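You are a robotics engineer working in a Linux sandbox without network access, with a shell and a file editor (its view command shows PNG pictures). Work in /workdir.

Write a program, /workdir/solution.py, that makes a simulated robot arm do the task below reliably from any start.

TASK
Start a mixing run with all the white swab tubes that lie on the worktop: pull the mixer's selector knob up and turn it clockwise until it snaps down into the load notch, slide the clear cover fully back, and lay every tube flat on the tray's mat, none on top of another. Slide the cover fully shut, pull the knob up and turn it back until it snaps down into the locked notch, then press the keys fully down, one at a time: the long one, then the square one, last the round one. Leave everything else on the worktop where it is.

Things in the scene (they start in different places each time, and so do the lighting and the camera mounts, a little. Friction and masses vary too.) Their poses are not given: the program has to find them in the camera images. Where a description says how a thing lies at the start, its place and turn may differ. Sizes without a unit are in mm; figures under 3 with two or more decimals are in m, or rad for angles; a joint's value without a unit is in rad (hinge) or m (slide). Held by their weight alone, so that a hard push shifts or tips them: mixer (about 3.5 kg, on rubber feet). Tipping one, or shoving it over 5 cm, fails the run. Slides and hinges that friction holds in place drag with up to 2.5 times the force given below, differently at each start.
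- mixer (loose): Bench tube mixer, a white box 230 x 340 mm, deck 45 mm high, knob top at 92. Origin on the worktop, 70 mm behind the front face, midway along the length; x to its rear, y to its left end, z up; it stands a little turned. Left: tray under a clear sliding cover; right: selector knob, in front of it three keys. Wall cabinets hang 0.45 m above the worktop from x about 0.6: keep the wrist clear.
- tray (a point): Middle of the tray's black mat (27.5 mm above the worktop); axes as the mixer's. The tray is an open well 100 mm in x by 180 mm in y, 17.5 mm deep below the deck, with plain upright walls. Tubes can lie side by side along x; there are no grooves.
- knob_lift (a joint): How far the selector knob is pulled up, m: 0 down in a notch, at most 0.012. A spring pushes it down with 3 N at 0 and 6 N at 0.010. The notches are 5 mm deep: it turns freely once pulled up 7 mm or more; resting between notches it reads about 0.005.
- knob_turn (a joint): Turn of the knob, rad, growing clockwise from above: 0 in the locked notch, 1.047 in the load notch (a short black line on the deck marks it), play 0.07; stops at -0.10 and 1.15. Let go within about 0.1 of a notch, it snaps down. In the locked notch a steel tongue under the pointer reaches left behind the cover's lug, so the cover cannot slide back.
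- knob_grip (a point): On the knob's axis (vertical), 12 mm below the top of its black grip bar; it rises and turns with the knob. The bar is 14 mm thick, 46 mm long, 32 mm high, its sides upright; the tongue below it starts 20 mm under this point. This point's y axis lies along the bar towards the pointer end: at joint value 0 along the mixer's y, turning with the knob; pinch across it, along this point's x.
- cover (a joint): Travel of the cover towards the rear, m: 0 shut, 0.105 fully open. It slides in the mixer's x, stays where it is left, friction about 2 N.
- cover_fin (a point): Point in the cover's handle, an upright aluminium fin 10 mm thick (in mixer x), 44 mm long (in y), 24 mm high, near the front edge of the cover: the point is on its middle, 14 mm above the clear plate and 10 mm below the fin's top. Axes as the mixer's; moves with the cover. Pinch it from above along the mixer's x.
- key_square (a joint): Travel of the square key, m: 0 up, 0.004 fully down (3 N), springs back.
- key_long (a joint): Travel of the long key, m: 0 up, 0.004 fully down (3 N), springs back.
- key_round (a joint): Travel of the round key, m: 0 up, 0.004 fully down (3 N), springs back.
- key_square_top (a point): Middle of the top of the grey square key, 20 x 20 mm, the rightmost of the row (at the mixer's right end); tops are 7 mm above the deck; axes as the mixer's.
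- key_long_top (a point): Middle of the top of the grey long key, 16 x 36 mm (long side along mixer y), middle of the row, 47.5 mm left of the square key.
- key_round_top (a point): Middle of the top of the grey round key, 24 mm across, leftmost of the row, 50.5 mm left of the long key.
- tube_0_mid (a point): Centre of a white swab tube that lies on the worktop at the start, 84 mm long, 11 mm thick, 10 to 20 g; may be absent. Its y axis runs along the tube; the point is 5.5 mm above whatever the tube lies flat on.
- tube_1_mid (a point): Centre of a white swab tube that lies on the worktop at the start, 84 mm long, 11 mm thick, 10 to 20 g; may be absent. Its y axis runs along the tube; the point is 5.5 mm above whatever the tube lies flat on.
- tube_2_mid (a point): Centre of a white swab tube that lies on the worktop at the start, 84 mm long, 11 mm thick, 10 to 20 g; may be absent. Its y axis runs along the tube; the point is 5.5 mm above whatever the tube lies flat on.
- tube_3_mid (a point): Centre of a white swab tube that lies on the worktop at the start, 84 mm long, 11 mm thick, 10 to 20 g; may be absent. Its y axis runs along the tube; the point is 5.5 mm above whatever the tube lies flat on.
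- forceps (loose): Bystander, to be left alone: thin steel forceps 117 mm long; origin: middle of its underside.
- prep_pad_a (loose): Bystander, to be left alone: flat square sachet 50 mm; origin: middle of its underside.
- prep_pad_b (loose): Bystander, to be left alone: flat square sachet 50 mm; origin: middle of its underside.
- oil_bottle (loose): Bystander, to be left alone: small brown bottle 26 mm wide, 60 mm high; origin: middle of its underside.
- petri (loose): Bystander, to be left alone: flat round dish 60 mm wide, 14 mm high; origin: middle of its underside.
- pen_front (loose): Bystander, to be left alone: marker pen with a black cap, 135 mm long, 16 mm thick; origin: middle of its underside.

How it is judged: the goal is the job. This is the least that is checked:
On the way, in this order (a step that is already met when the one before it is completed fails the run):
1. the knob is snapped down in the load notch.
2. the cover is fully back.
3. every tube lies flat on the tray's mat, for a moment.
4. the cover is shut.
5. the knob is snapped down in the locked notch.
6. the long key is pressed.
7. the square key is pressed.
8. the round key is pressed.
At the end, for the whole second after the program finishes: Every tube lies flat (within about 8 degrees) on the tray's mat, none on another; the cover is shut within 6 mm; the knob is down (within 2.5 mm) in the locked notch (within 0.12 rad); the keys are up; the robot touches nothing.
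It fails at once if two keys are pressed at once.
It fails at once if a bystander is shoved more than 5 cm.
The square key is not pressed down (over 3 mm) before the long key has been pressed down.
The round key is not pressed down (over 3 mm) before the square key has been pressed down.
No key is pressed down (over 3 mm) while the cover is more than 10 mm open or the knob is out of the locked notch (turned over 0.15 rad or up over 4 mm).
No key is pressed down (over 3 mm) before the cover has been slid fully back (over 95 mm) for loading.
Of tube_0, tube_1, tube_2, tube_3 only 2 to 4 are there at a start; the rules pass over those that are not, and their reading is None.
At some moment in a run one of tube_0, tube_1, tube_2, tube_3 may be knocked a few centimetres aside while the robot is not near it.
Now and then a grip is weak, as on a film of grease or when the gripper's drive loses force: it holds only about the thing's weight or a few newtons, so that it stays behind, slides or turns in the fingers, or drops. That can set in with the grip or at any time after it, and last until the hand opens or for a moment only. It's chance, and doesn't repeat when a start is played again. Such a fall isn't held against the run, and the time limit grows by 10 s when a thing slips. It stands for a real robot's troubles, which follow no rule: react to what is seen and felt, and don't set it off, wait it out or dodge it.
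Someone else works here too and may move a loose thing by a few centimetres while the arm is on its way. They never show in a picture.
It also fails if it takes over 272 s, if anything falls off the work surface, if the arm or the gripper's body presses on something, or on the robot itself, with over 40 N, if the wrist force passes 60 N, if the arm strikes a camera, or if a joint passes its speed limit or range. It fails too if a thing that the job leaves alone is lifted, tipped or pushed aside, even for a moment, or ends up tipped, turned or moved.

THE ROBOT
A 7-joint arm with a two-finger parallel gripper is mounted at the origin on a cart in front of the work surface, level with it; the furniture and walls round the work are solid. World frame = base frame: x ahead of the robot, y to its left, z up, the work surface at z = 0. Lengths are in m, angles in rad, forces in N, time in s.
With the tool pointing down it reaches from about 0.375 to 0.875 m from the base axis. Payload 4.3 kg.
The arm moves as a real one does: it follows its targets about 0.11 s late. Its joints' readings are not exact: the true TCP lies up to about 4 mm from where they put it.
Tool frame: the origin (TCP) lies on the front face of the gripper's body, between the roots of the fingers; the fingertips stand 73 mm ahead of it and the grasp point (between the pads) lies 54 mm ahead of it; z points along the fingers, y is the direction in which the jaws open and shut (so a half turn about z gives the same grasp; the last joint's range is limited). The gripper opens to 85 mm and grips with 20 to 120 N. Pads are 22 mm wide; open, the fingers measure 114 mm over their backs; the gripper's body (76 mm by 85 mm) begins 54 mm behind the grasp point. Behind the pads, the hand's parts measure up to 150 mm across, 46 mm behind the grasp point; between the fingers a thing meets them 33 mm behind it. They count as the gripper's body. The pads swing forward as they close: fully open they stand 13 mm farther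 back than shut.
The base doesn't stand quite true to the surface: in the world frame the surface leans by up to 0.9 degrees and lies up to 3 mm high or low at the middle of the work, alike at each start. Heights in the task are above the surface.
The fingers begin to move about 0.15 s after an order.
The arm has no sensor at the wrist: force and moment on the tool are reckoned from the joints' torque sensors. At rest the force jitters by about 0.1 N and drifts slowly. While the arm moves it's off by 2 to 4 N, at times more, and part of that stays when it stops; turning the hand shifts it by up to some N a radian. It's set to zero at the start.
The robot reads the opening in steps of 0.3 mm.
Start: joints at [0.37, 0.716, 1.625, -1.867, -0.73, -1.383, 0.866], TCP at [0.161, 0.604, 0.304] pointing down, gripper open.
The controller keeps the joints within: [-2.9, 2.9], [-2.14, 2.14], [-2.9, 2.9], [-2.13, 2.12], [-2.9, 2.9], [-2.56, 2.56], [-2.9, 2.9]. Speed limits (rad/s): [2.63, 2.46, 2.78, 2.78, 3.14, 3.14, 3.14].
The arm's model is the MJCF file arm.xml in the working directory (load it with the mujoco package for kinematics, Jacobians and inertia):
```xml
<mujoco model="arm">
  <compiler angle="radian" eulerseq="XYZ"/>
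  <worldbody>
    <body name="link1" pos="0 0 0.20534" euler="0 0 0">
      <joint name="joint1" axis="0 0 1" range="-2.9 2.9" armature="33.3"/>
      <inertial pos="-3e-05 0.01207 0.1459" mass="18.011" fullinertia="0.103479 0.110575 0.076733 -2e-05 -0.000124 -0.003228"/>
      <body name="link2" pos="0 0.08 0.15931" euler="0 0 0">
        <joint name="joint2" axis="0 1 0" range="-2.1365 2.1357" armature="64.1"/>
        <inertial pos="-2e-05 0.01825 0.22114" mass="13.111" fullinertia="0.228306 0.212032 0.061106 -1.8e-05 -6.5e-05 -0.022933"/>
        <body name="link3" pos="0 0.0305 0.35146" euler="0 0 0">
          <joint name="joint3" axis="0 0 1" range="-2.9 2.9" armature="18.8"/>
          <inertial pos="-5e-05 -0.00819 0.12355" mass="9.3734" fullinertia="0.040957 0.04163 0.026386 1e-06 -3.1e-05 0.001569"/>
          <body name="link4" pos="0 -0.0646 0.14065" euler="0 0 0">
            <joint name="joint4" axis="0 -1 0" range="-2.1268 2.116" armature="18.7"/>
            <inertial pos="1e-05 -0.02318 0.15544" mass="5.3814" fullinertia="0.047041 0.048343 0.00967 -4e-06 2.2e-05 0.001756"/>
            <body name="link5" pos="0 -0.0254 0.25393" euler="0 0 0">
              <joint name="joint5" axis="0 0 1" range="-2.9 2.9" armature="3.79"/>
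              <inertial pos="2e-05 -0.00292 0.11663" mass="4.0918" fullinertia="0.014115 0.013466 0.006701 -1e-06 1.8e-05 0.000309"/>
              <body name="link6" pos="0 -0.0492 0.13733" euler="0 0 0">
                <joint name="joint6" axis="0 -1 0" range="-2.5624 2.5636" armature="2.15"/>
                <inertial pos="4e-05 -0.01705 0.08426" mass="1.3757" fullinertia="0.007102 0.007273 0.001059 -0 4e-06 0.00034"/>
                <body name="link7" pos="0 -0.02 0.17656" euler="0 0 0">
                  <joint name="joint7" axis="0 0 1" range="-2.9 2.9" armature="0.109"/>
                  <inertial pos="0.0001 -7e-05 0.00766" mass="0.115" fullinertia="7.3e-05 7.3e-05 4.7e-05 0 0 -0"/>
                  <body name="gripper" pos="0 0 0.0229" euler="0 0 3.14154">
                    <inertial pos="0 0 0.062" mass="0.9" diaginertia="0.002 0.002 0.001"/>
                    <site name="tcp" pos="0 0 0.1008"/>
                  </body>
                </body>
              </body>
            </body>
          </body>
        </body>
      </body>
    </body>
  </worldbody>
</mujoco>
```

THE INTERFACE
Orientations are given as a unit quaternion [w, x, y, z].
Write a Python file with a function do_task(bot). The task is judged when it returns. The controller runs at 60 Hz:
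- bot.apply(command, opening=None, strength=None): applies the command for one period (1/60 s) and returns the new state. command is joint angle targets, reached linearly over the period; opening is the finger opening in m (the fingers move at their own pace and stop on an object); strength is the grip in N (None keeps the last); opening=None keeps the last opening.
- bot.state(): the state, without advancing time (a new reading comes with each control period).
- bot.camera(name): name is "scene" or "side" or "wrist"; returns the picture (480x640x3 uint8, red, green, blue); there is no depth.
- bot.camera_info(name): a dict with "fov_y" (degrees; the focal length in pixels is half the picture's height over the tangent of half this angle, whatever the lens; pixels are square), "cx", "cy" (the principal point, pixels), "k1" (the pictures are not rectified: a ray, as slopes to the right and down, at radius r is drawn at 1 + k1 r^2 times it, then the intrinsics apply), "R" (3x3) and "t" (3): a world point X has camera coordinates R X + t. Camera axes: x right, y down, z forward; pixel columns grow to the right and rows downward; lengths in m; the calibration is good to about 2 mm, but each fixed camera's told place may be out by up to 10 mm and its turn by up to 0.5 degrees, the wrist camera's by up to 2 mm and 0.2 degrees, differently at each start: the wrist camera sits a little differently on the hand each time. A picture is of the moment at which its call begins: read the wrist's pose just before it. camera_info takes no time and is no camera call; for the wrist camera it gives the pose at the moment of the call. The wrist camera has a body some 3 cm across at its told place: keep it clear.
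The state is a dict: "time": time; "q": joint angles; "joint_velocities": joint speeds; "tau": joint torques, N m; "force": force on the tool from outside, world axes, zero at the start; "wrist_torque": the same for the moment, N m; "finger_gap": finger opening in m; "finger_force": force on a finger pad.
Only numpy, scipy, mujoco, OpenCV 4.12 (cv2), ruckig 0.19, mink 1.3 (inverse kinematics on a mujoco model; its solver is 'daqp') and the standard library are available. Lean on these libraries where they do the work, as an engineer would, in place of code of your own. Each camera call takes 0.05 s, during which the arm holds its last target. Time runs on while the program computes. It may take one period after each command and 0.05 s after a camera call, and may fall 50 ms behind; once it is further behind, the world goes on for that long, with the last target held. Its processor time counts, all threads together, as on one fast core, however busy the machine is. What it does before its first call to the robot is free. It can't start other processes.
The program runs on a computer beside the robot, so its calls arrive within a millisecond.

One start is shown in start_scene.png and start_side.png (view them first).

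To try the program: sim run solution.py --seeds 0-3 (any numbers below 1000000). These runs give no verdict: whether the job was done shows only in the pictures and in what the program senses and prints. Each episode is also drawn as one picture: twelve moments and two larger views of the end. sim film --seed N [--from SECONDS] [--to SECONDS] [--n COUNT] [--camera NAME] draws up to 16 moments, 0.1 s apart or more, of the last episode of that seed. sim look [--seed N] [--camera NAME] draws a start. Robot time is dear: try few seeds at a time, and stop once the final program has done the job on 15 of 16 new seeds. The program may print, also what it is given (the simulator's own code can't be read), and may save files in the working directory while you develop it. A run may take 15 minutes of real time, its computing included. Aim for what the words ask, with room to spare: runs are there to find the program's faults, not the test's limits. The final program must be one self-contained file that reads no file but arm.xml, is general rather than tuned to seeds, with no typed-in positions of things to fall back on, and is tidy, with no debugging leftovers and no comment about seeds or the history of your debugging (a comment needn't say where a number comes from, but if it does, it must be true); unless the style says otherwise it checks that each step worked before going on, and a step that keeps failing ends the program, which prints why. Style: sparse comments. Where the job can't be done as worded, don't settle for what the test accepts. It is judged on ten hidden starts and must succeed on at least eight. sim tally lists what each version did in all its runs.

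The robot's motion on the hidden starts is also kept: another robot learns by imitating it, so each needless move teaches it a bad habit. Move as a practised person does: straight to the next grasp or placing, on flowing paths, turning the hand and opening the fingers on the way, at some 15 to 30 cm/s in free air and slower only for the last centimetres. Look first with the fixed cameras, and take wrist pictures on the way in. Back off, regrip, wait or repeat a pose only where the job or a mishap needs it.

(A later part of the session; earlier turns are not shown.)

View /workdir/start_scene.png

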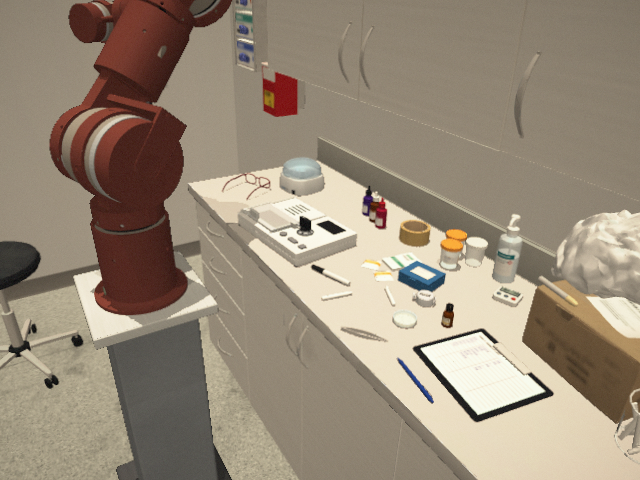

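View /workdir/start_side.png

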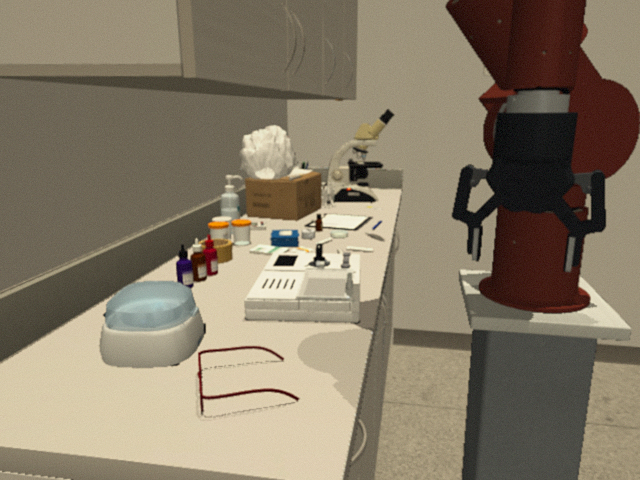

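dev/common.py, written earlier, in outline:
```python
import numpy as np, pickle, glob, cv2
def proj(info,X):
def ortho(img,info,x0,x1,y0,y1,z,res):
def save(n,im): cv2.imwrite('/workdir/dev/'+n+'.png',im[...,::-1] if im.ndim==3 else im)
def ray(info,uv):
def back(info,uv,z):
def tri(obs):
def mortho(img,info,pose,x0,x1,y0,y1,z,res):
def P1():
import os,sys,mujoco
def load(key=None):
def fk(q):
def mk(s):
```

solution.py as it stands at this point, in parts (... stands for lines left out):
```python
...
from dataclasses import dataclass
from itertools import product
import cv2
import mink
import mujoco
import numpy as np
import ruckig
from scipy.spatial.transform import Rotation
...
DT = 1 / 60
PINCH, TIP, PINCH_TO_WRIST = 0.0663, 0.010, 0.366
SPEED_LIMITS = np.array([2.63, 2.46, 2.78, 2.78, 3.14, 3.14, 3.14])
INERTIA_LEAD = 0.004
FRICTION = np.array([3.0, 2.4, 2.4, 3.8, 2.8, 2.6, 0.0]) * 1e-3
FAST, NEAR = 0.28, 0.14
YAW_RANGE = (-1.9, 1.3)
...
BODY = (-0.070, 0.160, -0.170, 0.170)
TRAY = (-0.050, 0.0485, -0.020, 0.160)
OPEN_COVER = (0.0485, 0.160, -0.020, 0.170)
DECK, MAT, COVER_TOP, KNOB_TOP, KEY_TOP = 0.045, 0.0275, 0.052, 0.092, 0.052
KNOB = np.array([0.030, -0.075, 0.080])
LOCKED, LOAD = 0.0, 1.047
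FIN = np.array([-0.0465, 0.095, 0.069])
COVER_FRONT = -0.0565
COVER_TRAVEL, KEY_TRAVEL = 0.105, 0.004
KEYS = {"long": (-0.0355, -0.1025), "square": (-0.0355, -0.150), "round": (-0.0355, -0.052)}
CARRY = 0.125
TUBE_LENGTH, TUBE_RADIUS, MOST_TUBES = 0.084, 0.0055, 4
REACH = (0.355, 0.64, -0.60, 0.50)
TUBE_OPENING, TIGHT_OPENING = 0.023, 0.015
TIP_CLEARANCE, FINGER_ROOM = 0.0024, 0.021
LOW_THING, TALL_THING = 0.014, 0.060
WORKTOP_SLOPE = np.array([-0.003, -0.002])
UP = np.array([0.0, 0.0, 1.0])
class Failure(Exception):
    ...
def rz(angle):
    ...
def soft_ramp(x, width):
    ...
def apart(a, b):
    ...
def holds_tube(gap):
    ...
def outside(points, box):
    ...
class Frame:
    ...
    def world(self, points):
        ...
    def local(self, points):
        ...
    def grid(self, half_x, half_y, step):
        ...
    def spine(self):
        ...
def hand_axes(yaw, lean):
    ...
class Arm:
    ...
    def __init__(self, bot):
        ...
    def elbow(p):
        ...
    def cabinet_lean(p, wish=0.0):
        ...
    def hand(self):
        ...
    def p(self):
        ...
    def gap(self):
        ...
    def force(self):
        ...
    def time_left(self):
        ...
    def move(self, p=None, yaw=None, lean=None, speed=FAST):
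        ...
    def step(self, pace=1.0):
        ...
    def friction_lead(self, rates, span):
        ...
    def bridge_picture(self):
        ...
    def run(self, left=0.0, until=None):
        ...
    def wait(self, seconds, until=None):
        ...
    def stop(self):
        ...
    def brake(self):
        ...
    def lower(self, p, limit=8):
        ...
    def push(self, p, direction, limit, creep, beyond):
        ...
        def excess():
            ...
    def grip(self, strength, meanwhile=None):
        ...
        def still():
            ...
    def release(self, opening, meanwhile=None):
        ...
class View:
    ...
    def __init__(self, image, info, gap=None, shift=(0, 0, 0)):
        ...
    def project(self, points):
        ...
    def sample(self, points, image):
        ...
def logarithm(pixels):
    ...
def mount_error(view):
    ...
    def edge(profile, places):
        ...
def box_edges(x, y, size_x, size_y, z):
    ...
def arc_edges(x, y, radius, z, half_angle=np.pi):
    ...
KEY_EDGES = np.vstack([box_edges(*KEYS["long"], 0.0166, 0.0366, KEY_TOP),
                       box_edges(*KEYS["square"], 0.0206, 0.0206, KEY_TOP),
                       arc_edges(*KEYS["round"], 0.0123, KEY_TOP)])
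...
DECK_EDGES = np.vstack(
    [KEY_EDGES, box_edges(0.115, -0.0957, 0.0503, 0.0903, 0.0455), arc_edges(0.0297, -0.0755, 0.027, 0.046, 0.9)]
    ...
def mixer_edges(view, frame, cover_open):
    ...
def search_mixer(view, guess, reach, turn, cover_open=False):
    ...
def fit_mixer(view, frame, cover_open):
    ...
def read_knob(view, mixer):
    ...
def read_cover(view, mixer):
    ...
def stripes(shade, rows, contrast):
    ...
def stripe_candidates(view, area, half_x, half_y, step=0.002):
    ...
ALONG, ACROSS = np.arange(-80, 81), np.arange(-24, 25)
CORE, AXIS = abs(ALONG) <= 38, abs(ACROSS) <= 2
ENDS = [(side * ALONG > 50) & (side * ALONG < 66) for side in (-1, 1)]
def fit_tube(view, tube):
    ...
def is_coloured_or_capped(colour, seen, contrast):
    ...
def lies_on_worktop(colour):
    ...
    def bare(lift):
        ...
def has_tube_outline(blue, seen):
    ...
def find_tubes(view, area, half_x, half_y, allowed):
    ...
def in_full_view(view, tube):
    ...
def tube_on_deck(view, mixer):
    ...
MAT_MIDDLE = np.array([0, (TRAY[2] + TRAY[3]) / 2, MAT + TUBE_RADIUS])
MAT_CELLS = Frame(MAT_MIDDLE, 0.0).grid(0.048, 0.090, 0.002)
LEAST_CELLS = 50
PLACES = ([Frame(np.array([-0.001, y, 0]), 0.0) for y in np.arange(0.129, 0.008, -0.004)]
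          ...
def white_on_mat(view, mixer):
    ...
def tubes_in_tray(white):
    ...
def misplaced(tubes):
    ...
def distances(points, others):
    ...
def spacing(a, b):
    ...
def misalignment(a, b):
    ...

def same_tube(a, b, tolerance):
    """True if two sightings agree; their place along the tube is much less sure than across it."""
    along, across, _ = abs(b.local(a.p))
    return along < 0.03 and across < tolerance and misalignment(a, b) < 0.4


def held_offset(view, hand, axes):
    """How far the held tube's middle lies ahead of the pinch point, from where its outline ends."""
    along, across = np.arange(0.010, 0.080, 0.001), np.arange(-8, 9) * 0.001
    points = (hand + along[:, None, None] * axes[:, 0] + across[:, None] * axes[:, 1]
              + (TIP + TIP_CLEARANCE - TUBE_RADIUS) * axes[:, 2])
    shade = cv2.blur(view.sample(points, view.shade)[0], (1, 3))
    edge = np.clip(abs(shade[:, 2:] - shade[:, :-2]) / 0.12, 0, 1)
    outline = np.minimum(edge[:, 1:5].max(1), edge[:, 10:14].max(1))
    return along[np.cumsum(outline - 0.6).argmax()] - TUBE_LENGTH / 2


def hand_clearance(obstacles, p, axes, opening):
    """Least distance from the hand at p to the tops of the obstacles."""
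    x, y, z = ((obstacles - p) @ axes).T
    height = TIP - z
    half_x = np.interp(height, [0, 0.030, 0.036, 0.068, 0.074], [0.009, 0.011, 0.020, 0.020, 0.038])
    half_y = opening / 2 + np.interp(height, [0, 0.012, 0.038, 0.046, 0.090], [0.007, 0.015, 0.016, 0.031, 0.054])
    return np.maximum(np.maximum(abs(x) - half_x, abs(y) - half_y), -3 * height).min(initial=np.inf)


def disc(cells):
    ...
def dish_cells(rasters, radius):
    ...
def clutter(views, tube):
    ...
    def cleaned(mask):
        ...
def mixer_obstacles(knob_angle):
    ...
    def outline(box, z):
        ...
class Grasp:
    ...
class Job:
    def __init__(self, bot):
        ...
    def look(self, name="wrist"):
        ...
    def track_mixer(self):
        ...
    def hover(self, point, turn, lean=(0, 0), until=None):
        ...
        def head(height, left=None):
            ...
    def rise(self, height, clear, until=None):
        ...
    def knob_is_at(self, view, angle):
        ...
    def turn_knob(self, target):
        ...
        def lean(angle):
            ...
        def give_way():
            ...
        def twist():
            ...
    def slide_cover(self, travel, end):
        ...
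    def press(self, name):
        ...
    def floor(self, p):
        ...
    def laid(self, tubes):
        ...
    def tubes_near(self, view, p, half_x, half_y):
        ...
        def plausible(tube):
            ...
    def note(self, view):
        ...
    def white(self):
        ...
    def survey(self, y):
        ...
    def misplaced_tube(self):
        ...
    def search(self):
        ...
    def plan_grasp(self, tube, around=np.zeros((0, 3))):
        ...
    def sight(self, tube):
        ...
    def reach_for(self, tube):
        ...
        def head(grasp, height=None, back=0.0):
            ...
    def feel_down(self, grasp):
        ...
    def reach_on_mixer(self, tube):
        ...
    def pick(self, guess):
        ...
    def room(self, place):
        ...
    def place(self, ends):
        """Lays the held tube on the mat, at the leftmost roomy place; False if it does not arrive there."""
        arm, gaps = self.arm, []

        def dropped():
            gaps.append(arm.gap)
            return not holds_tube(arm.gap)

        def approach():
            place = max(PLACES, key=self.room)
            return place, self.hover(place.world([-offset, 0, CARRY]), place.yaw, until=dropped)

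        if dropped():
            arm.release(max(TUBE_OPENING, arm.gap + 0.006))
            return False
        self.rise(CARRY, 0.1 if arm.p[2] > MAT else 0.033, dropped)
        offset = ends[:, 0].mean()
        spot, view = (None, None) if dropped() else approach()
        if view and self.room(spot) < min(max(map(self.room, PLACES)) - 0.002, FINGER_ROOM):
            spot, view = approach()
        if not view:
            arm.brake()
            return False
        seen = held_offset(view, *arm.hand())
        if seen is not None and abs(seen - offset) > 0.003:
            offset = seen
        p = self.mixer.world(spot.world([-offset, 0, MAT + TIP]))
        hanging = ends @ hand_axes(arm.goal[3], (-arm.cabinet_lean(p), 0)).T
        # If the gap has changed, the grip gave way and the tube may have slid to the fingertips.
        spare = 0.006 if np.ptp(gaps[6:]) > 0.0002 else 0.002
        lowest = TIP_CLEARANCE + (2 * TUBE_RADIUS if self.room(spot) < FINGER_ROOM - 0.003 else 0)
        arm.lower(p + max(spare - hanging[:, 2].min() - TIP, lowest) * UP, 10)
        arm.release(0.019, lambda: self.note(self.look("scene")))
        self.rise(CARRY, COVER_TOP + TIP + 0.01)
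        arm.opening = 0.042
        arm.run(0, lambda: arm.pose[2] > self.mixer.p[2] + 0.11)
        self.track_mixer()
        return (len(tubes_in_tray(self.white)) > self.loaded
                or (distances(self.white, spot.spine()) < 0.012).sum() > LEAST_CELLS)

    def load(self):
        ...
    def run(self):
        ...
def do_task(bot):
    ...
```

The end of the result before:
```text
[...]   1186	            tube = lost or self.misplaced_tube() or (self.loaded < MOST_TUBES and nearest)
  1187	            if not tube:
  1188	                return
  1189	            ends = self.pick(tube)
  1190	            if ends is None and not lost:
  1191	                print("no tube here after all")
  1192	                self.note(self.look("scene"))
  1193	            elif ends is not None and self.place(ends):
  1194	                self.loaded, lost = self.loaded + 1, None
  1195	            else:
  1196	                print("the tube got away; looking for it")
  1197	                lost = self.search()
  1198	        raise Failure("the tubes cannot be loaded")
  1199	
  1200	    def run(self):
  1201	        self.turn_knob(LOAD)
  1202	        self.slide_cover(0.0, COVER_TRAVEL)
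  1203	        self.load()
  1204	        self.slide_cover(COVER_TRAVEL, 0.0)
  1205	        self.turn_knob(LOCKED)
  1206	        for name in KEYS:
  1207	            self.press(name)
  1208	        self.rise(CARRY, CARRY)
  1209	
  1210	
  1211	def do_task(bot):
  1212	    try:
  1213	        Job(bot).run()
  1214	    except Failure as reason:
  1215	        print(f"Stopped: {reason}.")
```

```bash
cd /workdir/dev && cat ed.py ho.py go; cat > e9.py <<'EOF'
from ed import *
between('def held_offset(view, hand, axes):', 'def hand_clearance(', '''def held_offset(view, hand, axes, guess):
    """How far the held tube's middle lies ahead of the pinch point; None unless its end shows against the mat."""
    along = np.arange(0.014, TUBE_LENGTH / 2 + max(guess, 0) + 0.020, 0.0005)
    points = hand + along[:, None] * axes[:, 0] + (TIP + TIP_CLEARANCE - TUBE_RADIUS) * axes[:, 2]
    shade = view.sample(points[None], view.shade)[0][0]
    fall = shade[:-4] - shade[4:]
    return along[2:-2][fall > 0.8 * fall.max()].mean() - TUBE_LENGTH / 2 if fall.max() > 0.7 else None


''')
rep('''        seen = held_offset(view, *arm.hand())
''','''        seen = held_offset(view, *arm.hand(), offset)
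        if seen is None:
            arm.move(self.mixer.world(spot.world([-offset - 0.015, 0, CARRY])))
            arm.run(0.1)
            seen = held_offset(self.look(), *arm.hand(), offset + 0.015)
''')
done()
EOF

```

```text
s=open('/workdir/solution.py').read()
def rep(a,b):
    global s
    assert a in s,a
    s=s.replace(a,b)
def between(a,b,new):
    global s
    i=s.index(a);j=s.index(b,i) if b else len(s);s=s[:i]+new+s[j:]
def done(): open('/workdir/solution.py','w').write(s)
from common import *
import solution as X
for key in sys.argv[1:]:
  L,S=load(key);r=[]
  for a,b,c in zip(S,S[1:],S[2:]):
    if 'place' in b['where'] and 'hover' in b['where'] and c['cam']=='scene' and X.holds_tube(b['s']['finger_gap']):
        f=lambda s:(lambda x:'--' if x is None else '%.0f'%(1e3*x))(X.held_offset(mk(s),*fk(s['s']['q'])))
        r.append(f(b)+('(%s)'%f(a) if 'hover' in a['where'] else ''))
  print(key,*r)
#!/bin/bash
cd /workdir; cat solution.py dev/rec.py $2 > dev/run.py; sim run dev/run.py --seeds $1
```

```bash
cd /workdir/dev && python e9.py && sed -i "s/\*fk(s\['s'\]\['q'\]))/*fk(s['s']['q']),0)/" ho.py && python ho.py 4898421 4757494 4687590 4804404 4819787 4760730 4866846 4805386 4871453 4775157 4749319 4844018; cat m.py | head -40; cat tt.py | head -30; cat gal2.py
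```

```text
4898421 -9 -24
4757494 1(1) 3(2) -1(7) 1(-1)
4687590 -2 -2
4804404 3(3) 3(--) -1(5) -0
4819787 2(7) 3(3)
4760730 1(12) 2(2)
4866846 -1(-2) --(--) -19 3(--) 2(--)
4805386 2(2) -12(-12) 3(3)
4871453 0(--) 1(--) 2(--) -0(--)
4775157 4(3)
4749319 1(1) -1(-1) -3(-3)
4844018 -12(5) 1(1) 1(--) 2(--)
from common import *
import sys,time;sys.path.insert(0,'..')
from solution import *
S=pickle.load(open('scenes.pkl','rb'));ims=[]
for n,(a,b) in enumerate(S):
    v=View(a,b);t=time.time();j=Job.__new__(Job);j.waiting=[];j.not_tubes=[]
    j.mixer,sc=search_mixer(v,Frame(np.array([.52,.1,0]),0.),.21,.5);t1=time.time();j.note(v);T=j.waiting;t2=time.time()
    o=ortho(a,b,.33,.73,-.57,.37,0.006,.003);px=lambda x:(int((.37-x[1])/.003),int((.73-x[0])/.003))
    for t_ in T: cv2.line(o,px(t_.spine()[0]),px(t_.spine()[-1]),(255,0,0))
    for e in j.mixer.world(DECK_EDGES[::3,:3]): cv2.circle(o,px(back(b,proj(b,e),.006)),0,(0,200,0))
    cv2.putText(o,'%d %.2f %d'%(n,sc,len(T)),(0,10),0,.4,(255,0,0));ims.append(o)
    print(j.mixer.p[:2].round(2),round(j.mixer.yaw,2),end=';')
print(t1-t,t2-t1)
save('o',np.vstack([np.hstack(ims[i:i+6]) for i in range(0,48,6)]))
from common import *
import solution as X,time
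T=[]
for key in sys.argv[1:]:
  L,S=load(key);cov=np.zeros(X.MAT_CELLS.shape[:2],bool)
  for s in S[2:]:
    w=s['where']
    if s['cam']!='wrist' or not s['open'] or 'track_mixer' not in w:continue
    v=mk(s);m=X.fit_mixer(v,X.Frame(*s['mixer']),True)
    if not m: continue
    fr,wh=X.white_on_mat(v,m);cov=np.where(fr,wh,cov)
    if 'hover' in w or not cov.any():continue
    t0=time.time();F=X.tubes_in_tray(X.MAT_CELLS[cov]);bad=X.misplaced(F);t0=time.time()-t0;im=v.sample(m.world(X.MAT_CELLS),v.image)[0]
    o=cv2.resize(np.dstack([cov*120,(cov&fr)*120,fr*90]).astype(np.uint8),None,fx=1.6,fy=1.6)
    for t in F:
        a,b=((t.spine()[[0,-1]]-X.MAT_CELLS[0,0])[:,:2]/.002*1.6+.3).round().astype(int);cv2.line(o,tuple(a.tolist()),tuple(b.tolist()),(255,0,0) if t is bad else (0,255,0))
    im=np.hstack([cv2.resize(im,None,fx=1.6,fy=1.6),o]);cv2.putText(im,'%s %.0f n%d %s'%(key[:4],s['s']['time'],len(F),'BAD'*bool(bad)),(0,10),0,.4,(255,255,255));T.append(im)
print(t0);T+=[T[0]*0]*(-len(T)%12);save('o',np.vstack([np.hstack(T[i:i+12]) for i in range(0,len(T),12)]))
from common import *
import solution as X
from solution import *
T=[]
for key in sys.argv[1:]:
  L,S=load(key)
  for s in S[2:]:
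    if s['cam']!='wrist' or not('sight' in s['where'] or 'search' in s['where']):continue
    j=X.Job.__new__(X.Job);j.mixer=X.Frame(*s['mixer']);v=mk(s)
    for t in j.tubes_near(v,v.eye,.2,.22):
        rgb,fr=v.sample(t.grid(.08,.024,.001),v.image);c=cv2.GaussianBlur(logarithm(rgb),(5,3),0);b=c[...,2];cols=CORE&fr[16:33].all(0);lev=b[AXIS].mean(0)
        lift=[np.median((lev-b[24+r])[cols]) for r in(-20,-14,14,20)]
        hue=c[...,2]-c[...,0];hl=[np.median((hue[AXIS].mean(0)-hue[24+r])[cols]) for r in(-17,17)]
        im=cv2.resize(np.clip(rgb*1.3,0,255).astype(np.uint8),(240,72));cv2.putText(im,'%s %.0f '%(key[:4],s['s']['time'])+' '.join('%d'%(100*x) for x in lift)+' | '+' '.join('%d'%(100*x) for x in hl),(0,10),0,.4,(255,0,0));T.append(im)
T+=[T[0]*0]*(-len(T)%8);save('o',np.vstack([np.hstack(T[i:i+8]) for i in range(0,len(T),8)]))
```

```bash
cd /workdir/dev && cat > ho2.py <<'EOF'
from common import *
import solution as X
T=[]
for key in sys.argv[1:]:
  L,S=load(key)
  for a,b,c in zip(S,S[1:],S[2:]):
    if 'place' in b['where'] and 'hover' in b['where'] and c['cam']=='scene' and X.holds_tube(b['s']['finger_gap']):
        v=mk(b);p,ax=fk(b['s']['q']);x=X.held_offset(v,p,ax,0);im=v.image.copy()
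        if x is not None:
            u,w=v.project((p+(x+.042)*ax[:,0]+(X.TIP+X.TIP_CLEARANCE-X.TUBE_RADIUS)*ax[:,2])[None]);cv2.line(im,(int(u[0])-30,int(w[0])),(int(u[0])+30,int(w[0])),(255,0,0))
        im=im[100:420,230:420].copy();cv2.putText(im,'%s %s'%(key[:4],x and round(x*1e3)),(0,12),0,.5,(255,0,0));T.append(im)
T+=[T[0]*0]*(-len(T)%8);save('o',np.vstack([np.hstack(T[i:i+8]) for i in range(0,len(T),8)]))
EOF
python ho2.py 4866846 4805386 4844018 4871453; cat common.py | grep -n "def save" -A3
```

View /workdir/dev/o.png

```text
10:def save(n,im): cv2.imwrite('/workdir/dev/'+n+'.png',im[...,::-1] if im.ndim==3 else im)
11-def ray(info,uv):
12-    f=240/np.tan(np.radians(info['fov_y'])/2); d=(np.asarray(uv,float)-[info['cx'],info['cy']])/f; s=d.copy()
13-    for _ in range(5): s=d/(1+info['k1']*(s**2).sum(-1,keepdims=True))
```

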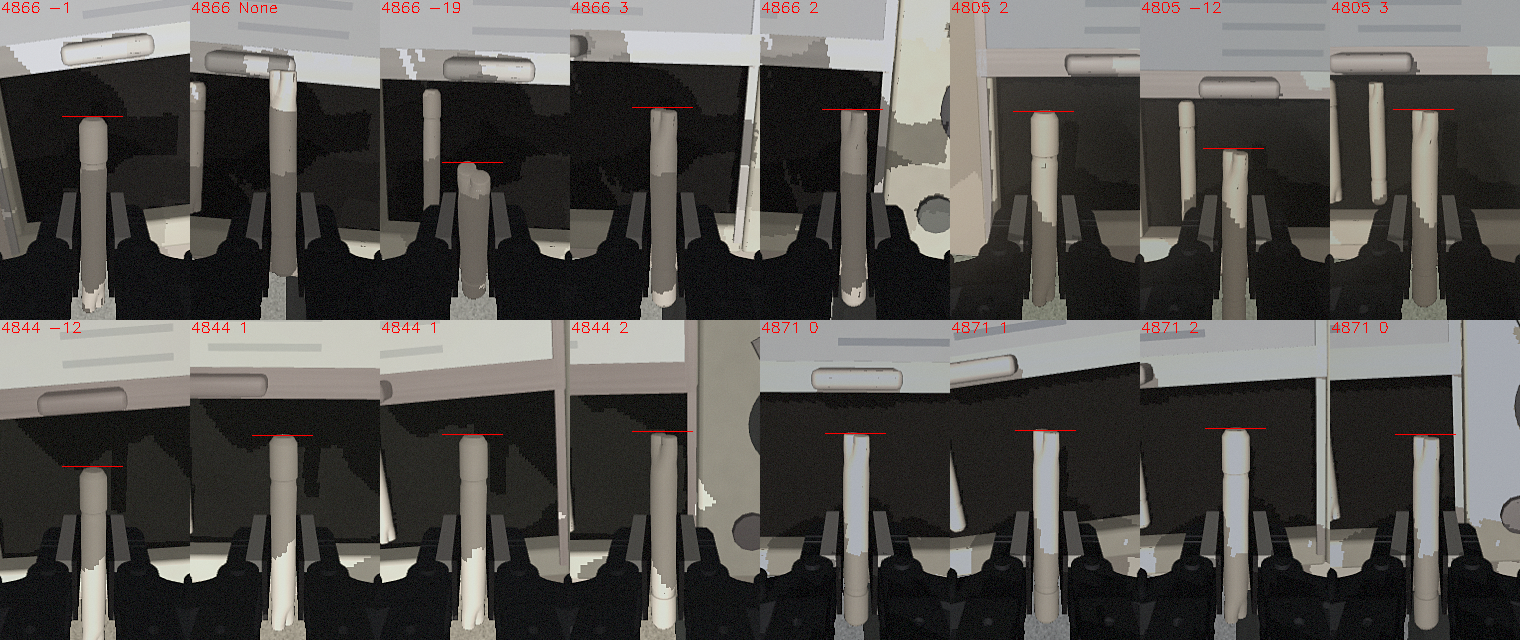

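```bash
cd /workdir/dev && sed -i 's/print(j.mixer.p\[:2\].round(2),round(j.mixer.yaw,2),end=.;.)/print(len(T),end=" " if n%6<5 else " \/ ")/' m.py && python m.py && python gal2.py 4866846 4805386 4871453 4775157 4749319 4844018 4804404 4757494 && cp o.png o2.png && python tt.py 4866846 4805386 4871453 4749319 4844018 4804404 4757494 4819787 4760730
```

View /workdir/dev/o2.png

View /workdir/dev/o.png

```text
3 4 4 4 3 2 / 2 4 3 4 3 4 / 2 2 2 4 4 2 / 3 5 3 2 2 3 / 3 4 3 2 2 3 / 4 3 3 4 3 4 / 4 3 4 3 3 4 / 3 3 2 4 4 4 / 0.38773059844970703 0.07575035095214844
0.0012352466583251953
```

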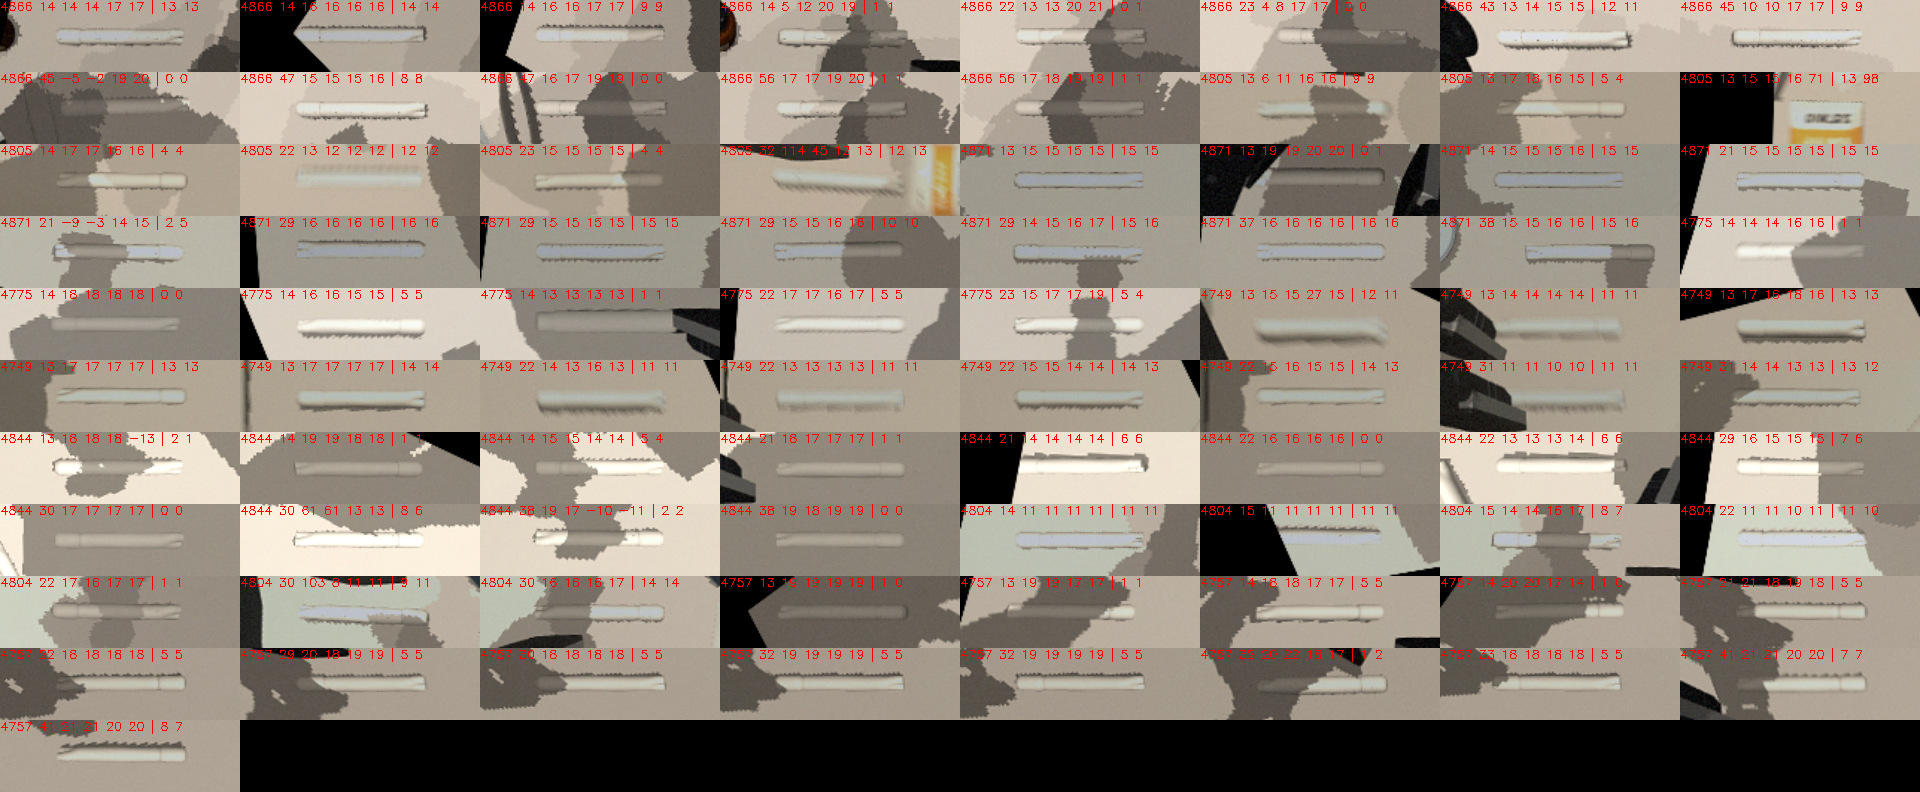

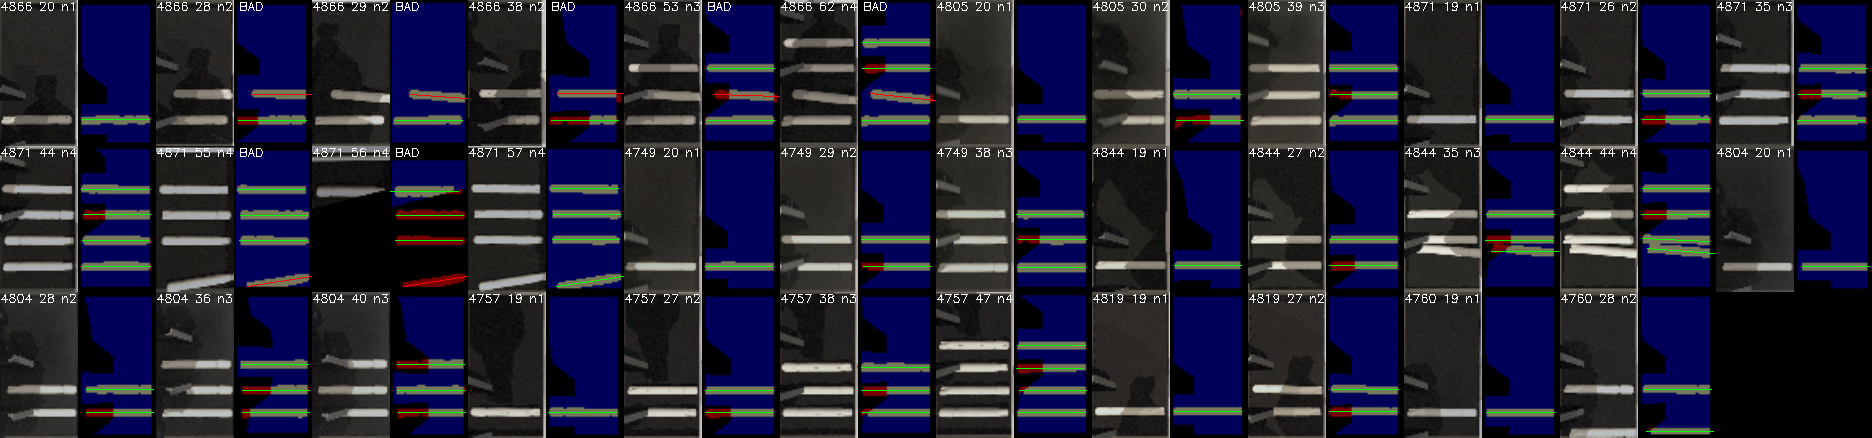

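```bash
cd /workdir/dev && ./go 107,119,7 2>&1 | tail -80
```

```text
seed 107: ran (65.7 s, 0.23 s of it while the program computed)
  peaks (forces smoothed over 0.04 s; joint_speed as a share of its limit): {'wrist_N': 22.01, 'joint_speed': 0.47}; upsets: ['tube_1 knocked at 49.7 s']
  printed:
    log 4871453
    6.9 turn_knob ([0.4654, 0.181, 0.0004], [[0.43, -0.39], [0.52, -0.13], [0.41, -0.16], [0.49, -0.35]])
    11.1 slide_cover ([0.4639, 0.1815, 0.0], [[0.43, -0.39], [0.52, -0.13], [0.41, -0.16], [0.49, -0.35]])
    18.7 place (True, [[-0.003, 0.13]], [[0.43, -0.39], [0.41, -0.16], [0.49, -0.35]])
    26.2 place (True, [[-0.002, 0.13], [-0.001, 0.096]], [[0.43, -0.39], [0.49, -0.35]])
    34.9 place (True, [[0.001, 0.065], [-0.002, 0.13], [-0.001, 0.096]], [[0.43, -0.39]])
    43.6 place (True, [[-0.003, 0.131], [-0.001, 0.097], [-0.003, 0.033], [0.001, 0.065]], [])
    48.5 slide_cover ([0.4637, 0.181, -0.0001], [])
    52.6 the knob is not in its notch; trying again
    56.2 turn_knob ([0.4591, 0.1816, 0.0003], [])
    mixer [0.459 0.181 0.   ] 0.21
seed 119: ran (48.13 s, 0.19 s of it while the program computed)
  peaks (forces smoothed over 0.04 s; joint_speed as a share of its limit): {'wrist_N': 26.19, 'joint_speed': 0.47}; upsets: ['mixer was moved 27 mm at 2.4 s', 'tube_3 knocked at 37.7 s']
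  printed:
    log 4775157
    7.1 turn_knob ([0.4349, 0.0819, 0.0007], [[0.44, -0.3], [0.52, -0.35]])
    11.3 slide_cover ([0.434, 0.0831, 0.0], [[0.44, -0.3], [0.52, -0.35]])
    19.8 place (True, [[-0.0, 0.129]], [[0.52, -0.35]])
    29.1 place (True, [[-0.0, 0.129], [-0.004, 0.096]], [])
    34.0 slide_cover ([0.4345, 0.0814, 0.0001], [])
    39.0 turn_knob ([0.4362, 0.082, 0.0004], [])
    mixer [ 0.436  0.082 -0.001] 0.09
seed 7: ran (66.49 s, 0.17 s of it while the program computed)
  peaks (forces smoothed over 0.04 s; joint_speed as a share of its limit): {'wrist_N': 21.22, 'joint_speed': 0.49}; upsets: ['tube_1 knocked at 30.2 s']
  printed:
    log 4866846
    6.8 turn_knob ([0.4612, 0.1619, 0.0005], [[0.55, -0.25], [0.46, -0.39], [0.49, -0.45], [0.46, -0.29]])
    11.0 slide_cover ([0.46, 0.1627, 0.0004], [[0.55, -0.25], [0.46, -0.39], [0.49, -0.45], [0.46, -0.29]])
    19.8 place (True, [[-0.002, 0.128]], [[0.46, -0.39], [0.49, -0.45], [0.46, -0.29]])
    28.4 place (True, [[-0.003, 0.129], [-0.002, 0.097]], [[0.46, -0.39], [0.49, -0.45]])
    37.7 place (True, [[-0.004, 0.129], [-0.001, 0.064], [-0.001, 0.098]], [[0.49, -0.46]])
    47.1 place (True, [[-0.003, 0.129], [-0.002, 0.032], [-0.002, 0.064], [-0.001, 0.098]], [])
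    52.0 slide_cover ([0.4602, 0.162, 0.0004], [])
    57.0 turn_knob ([0.4593, 0.1624, 0.0002], [])
    mixer [0.459 0.162 0.001] 0.1
seed 7 drawn, picture: /workdir/pics/film_40_7.png
seed 107 drawn, picture: /workdir/pics/film_40_107.png
seed 119 drawn, picture: /workdir/pics/film_40_119.png
3 run
```

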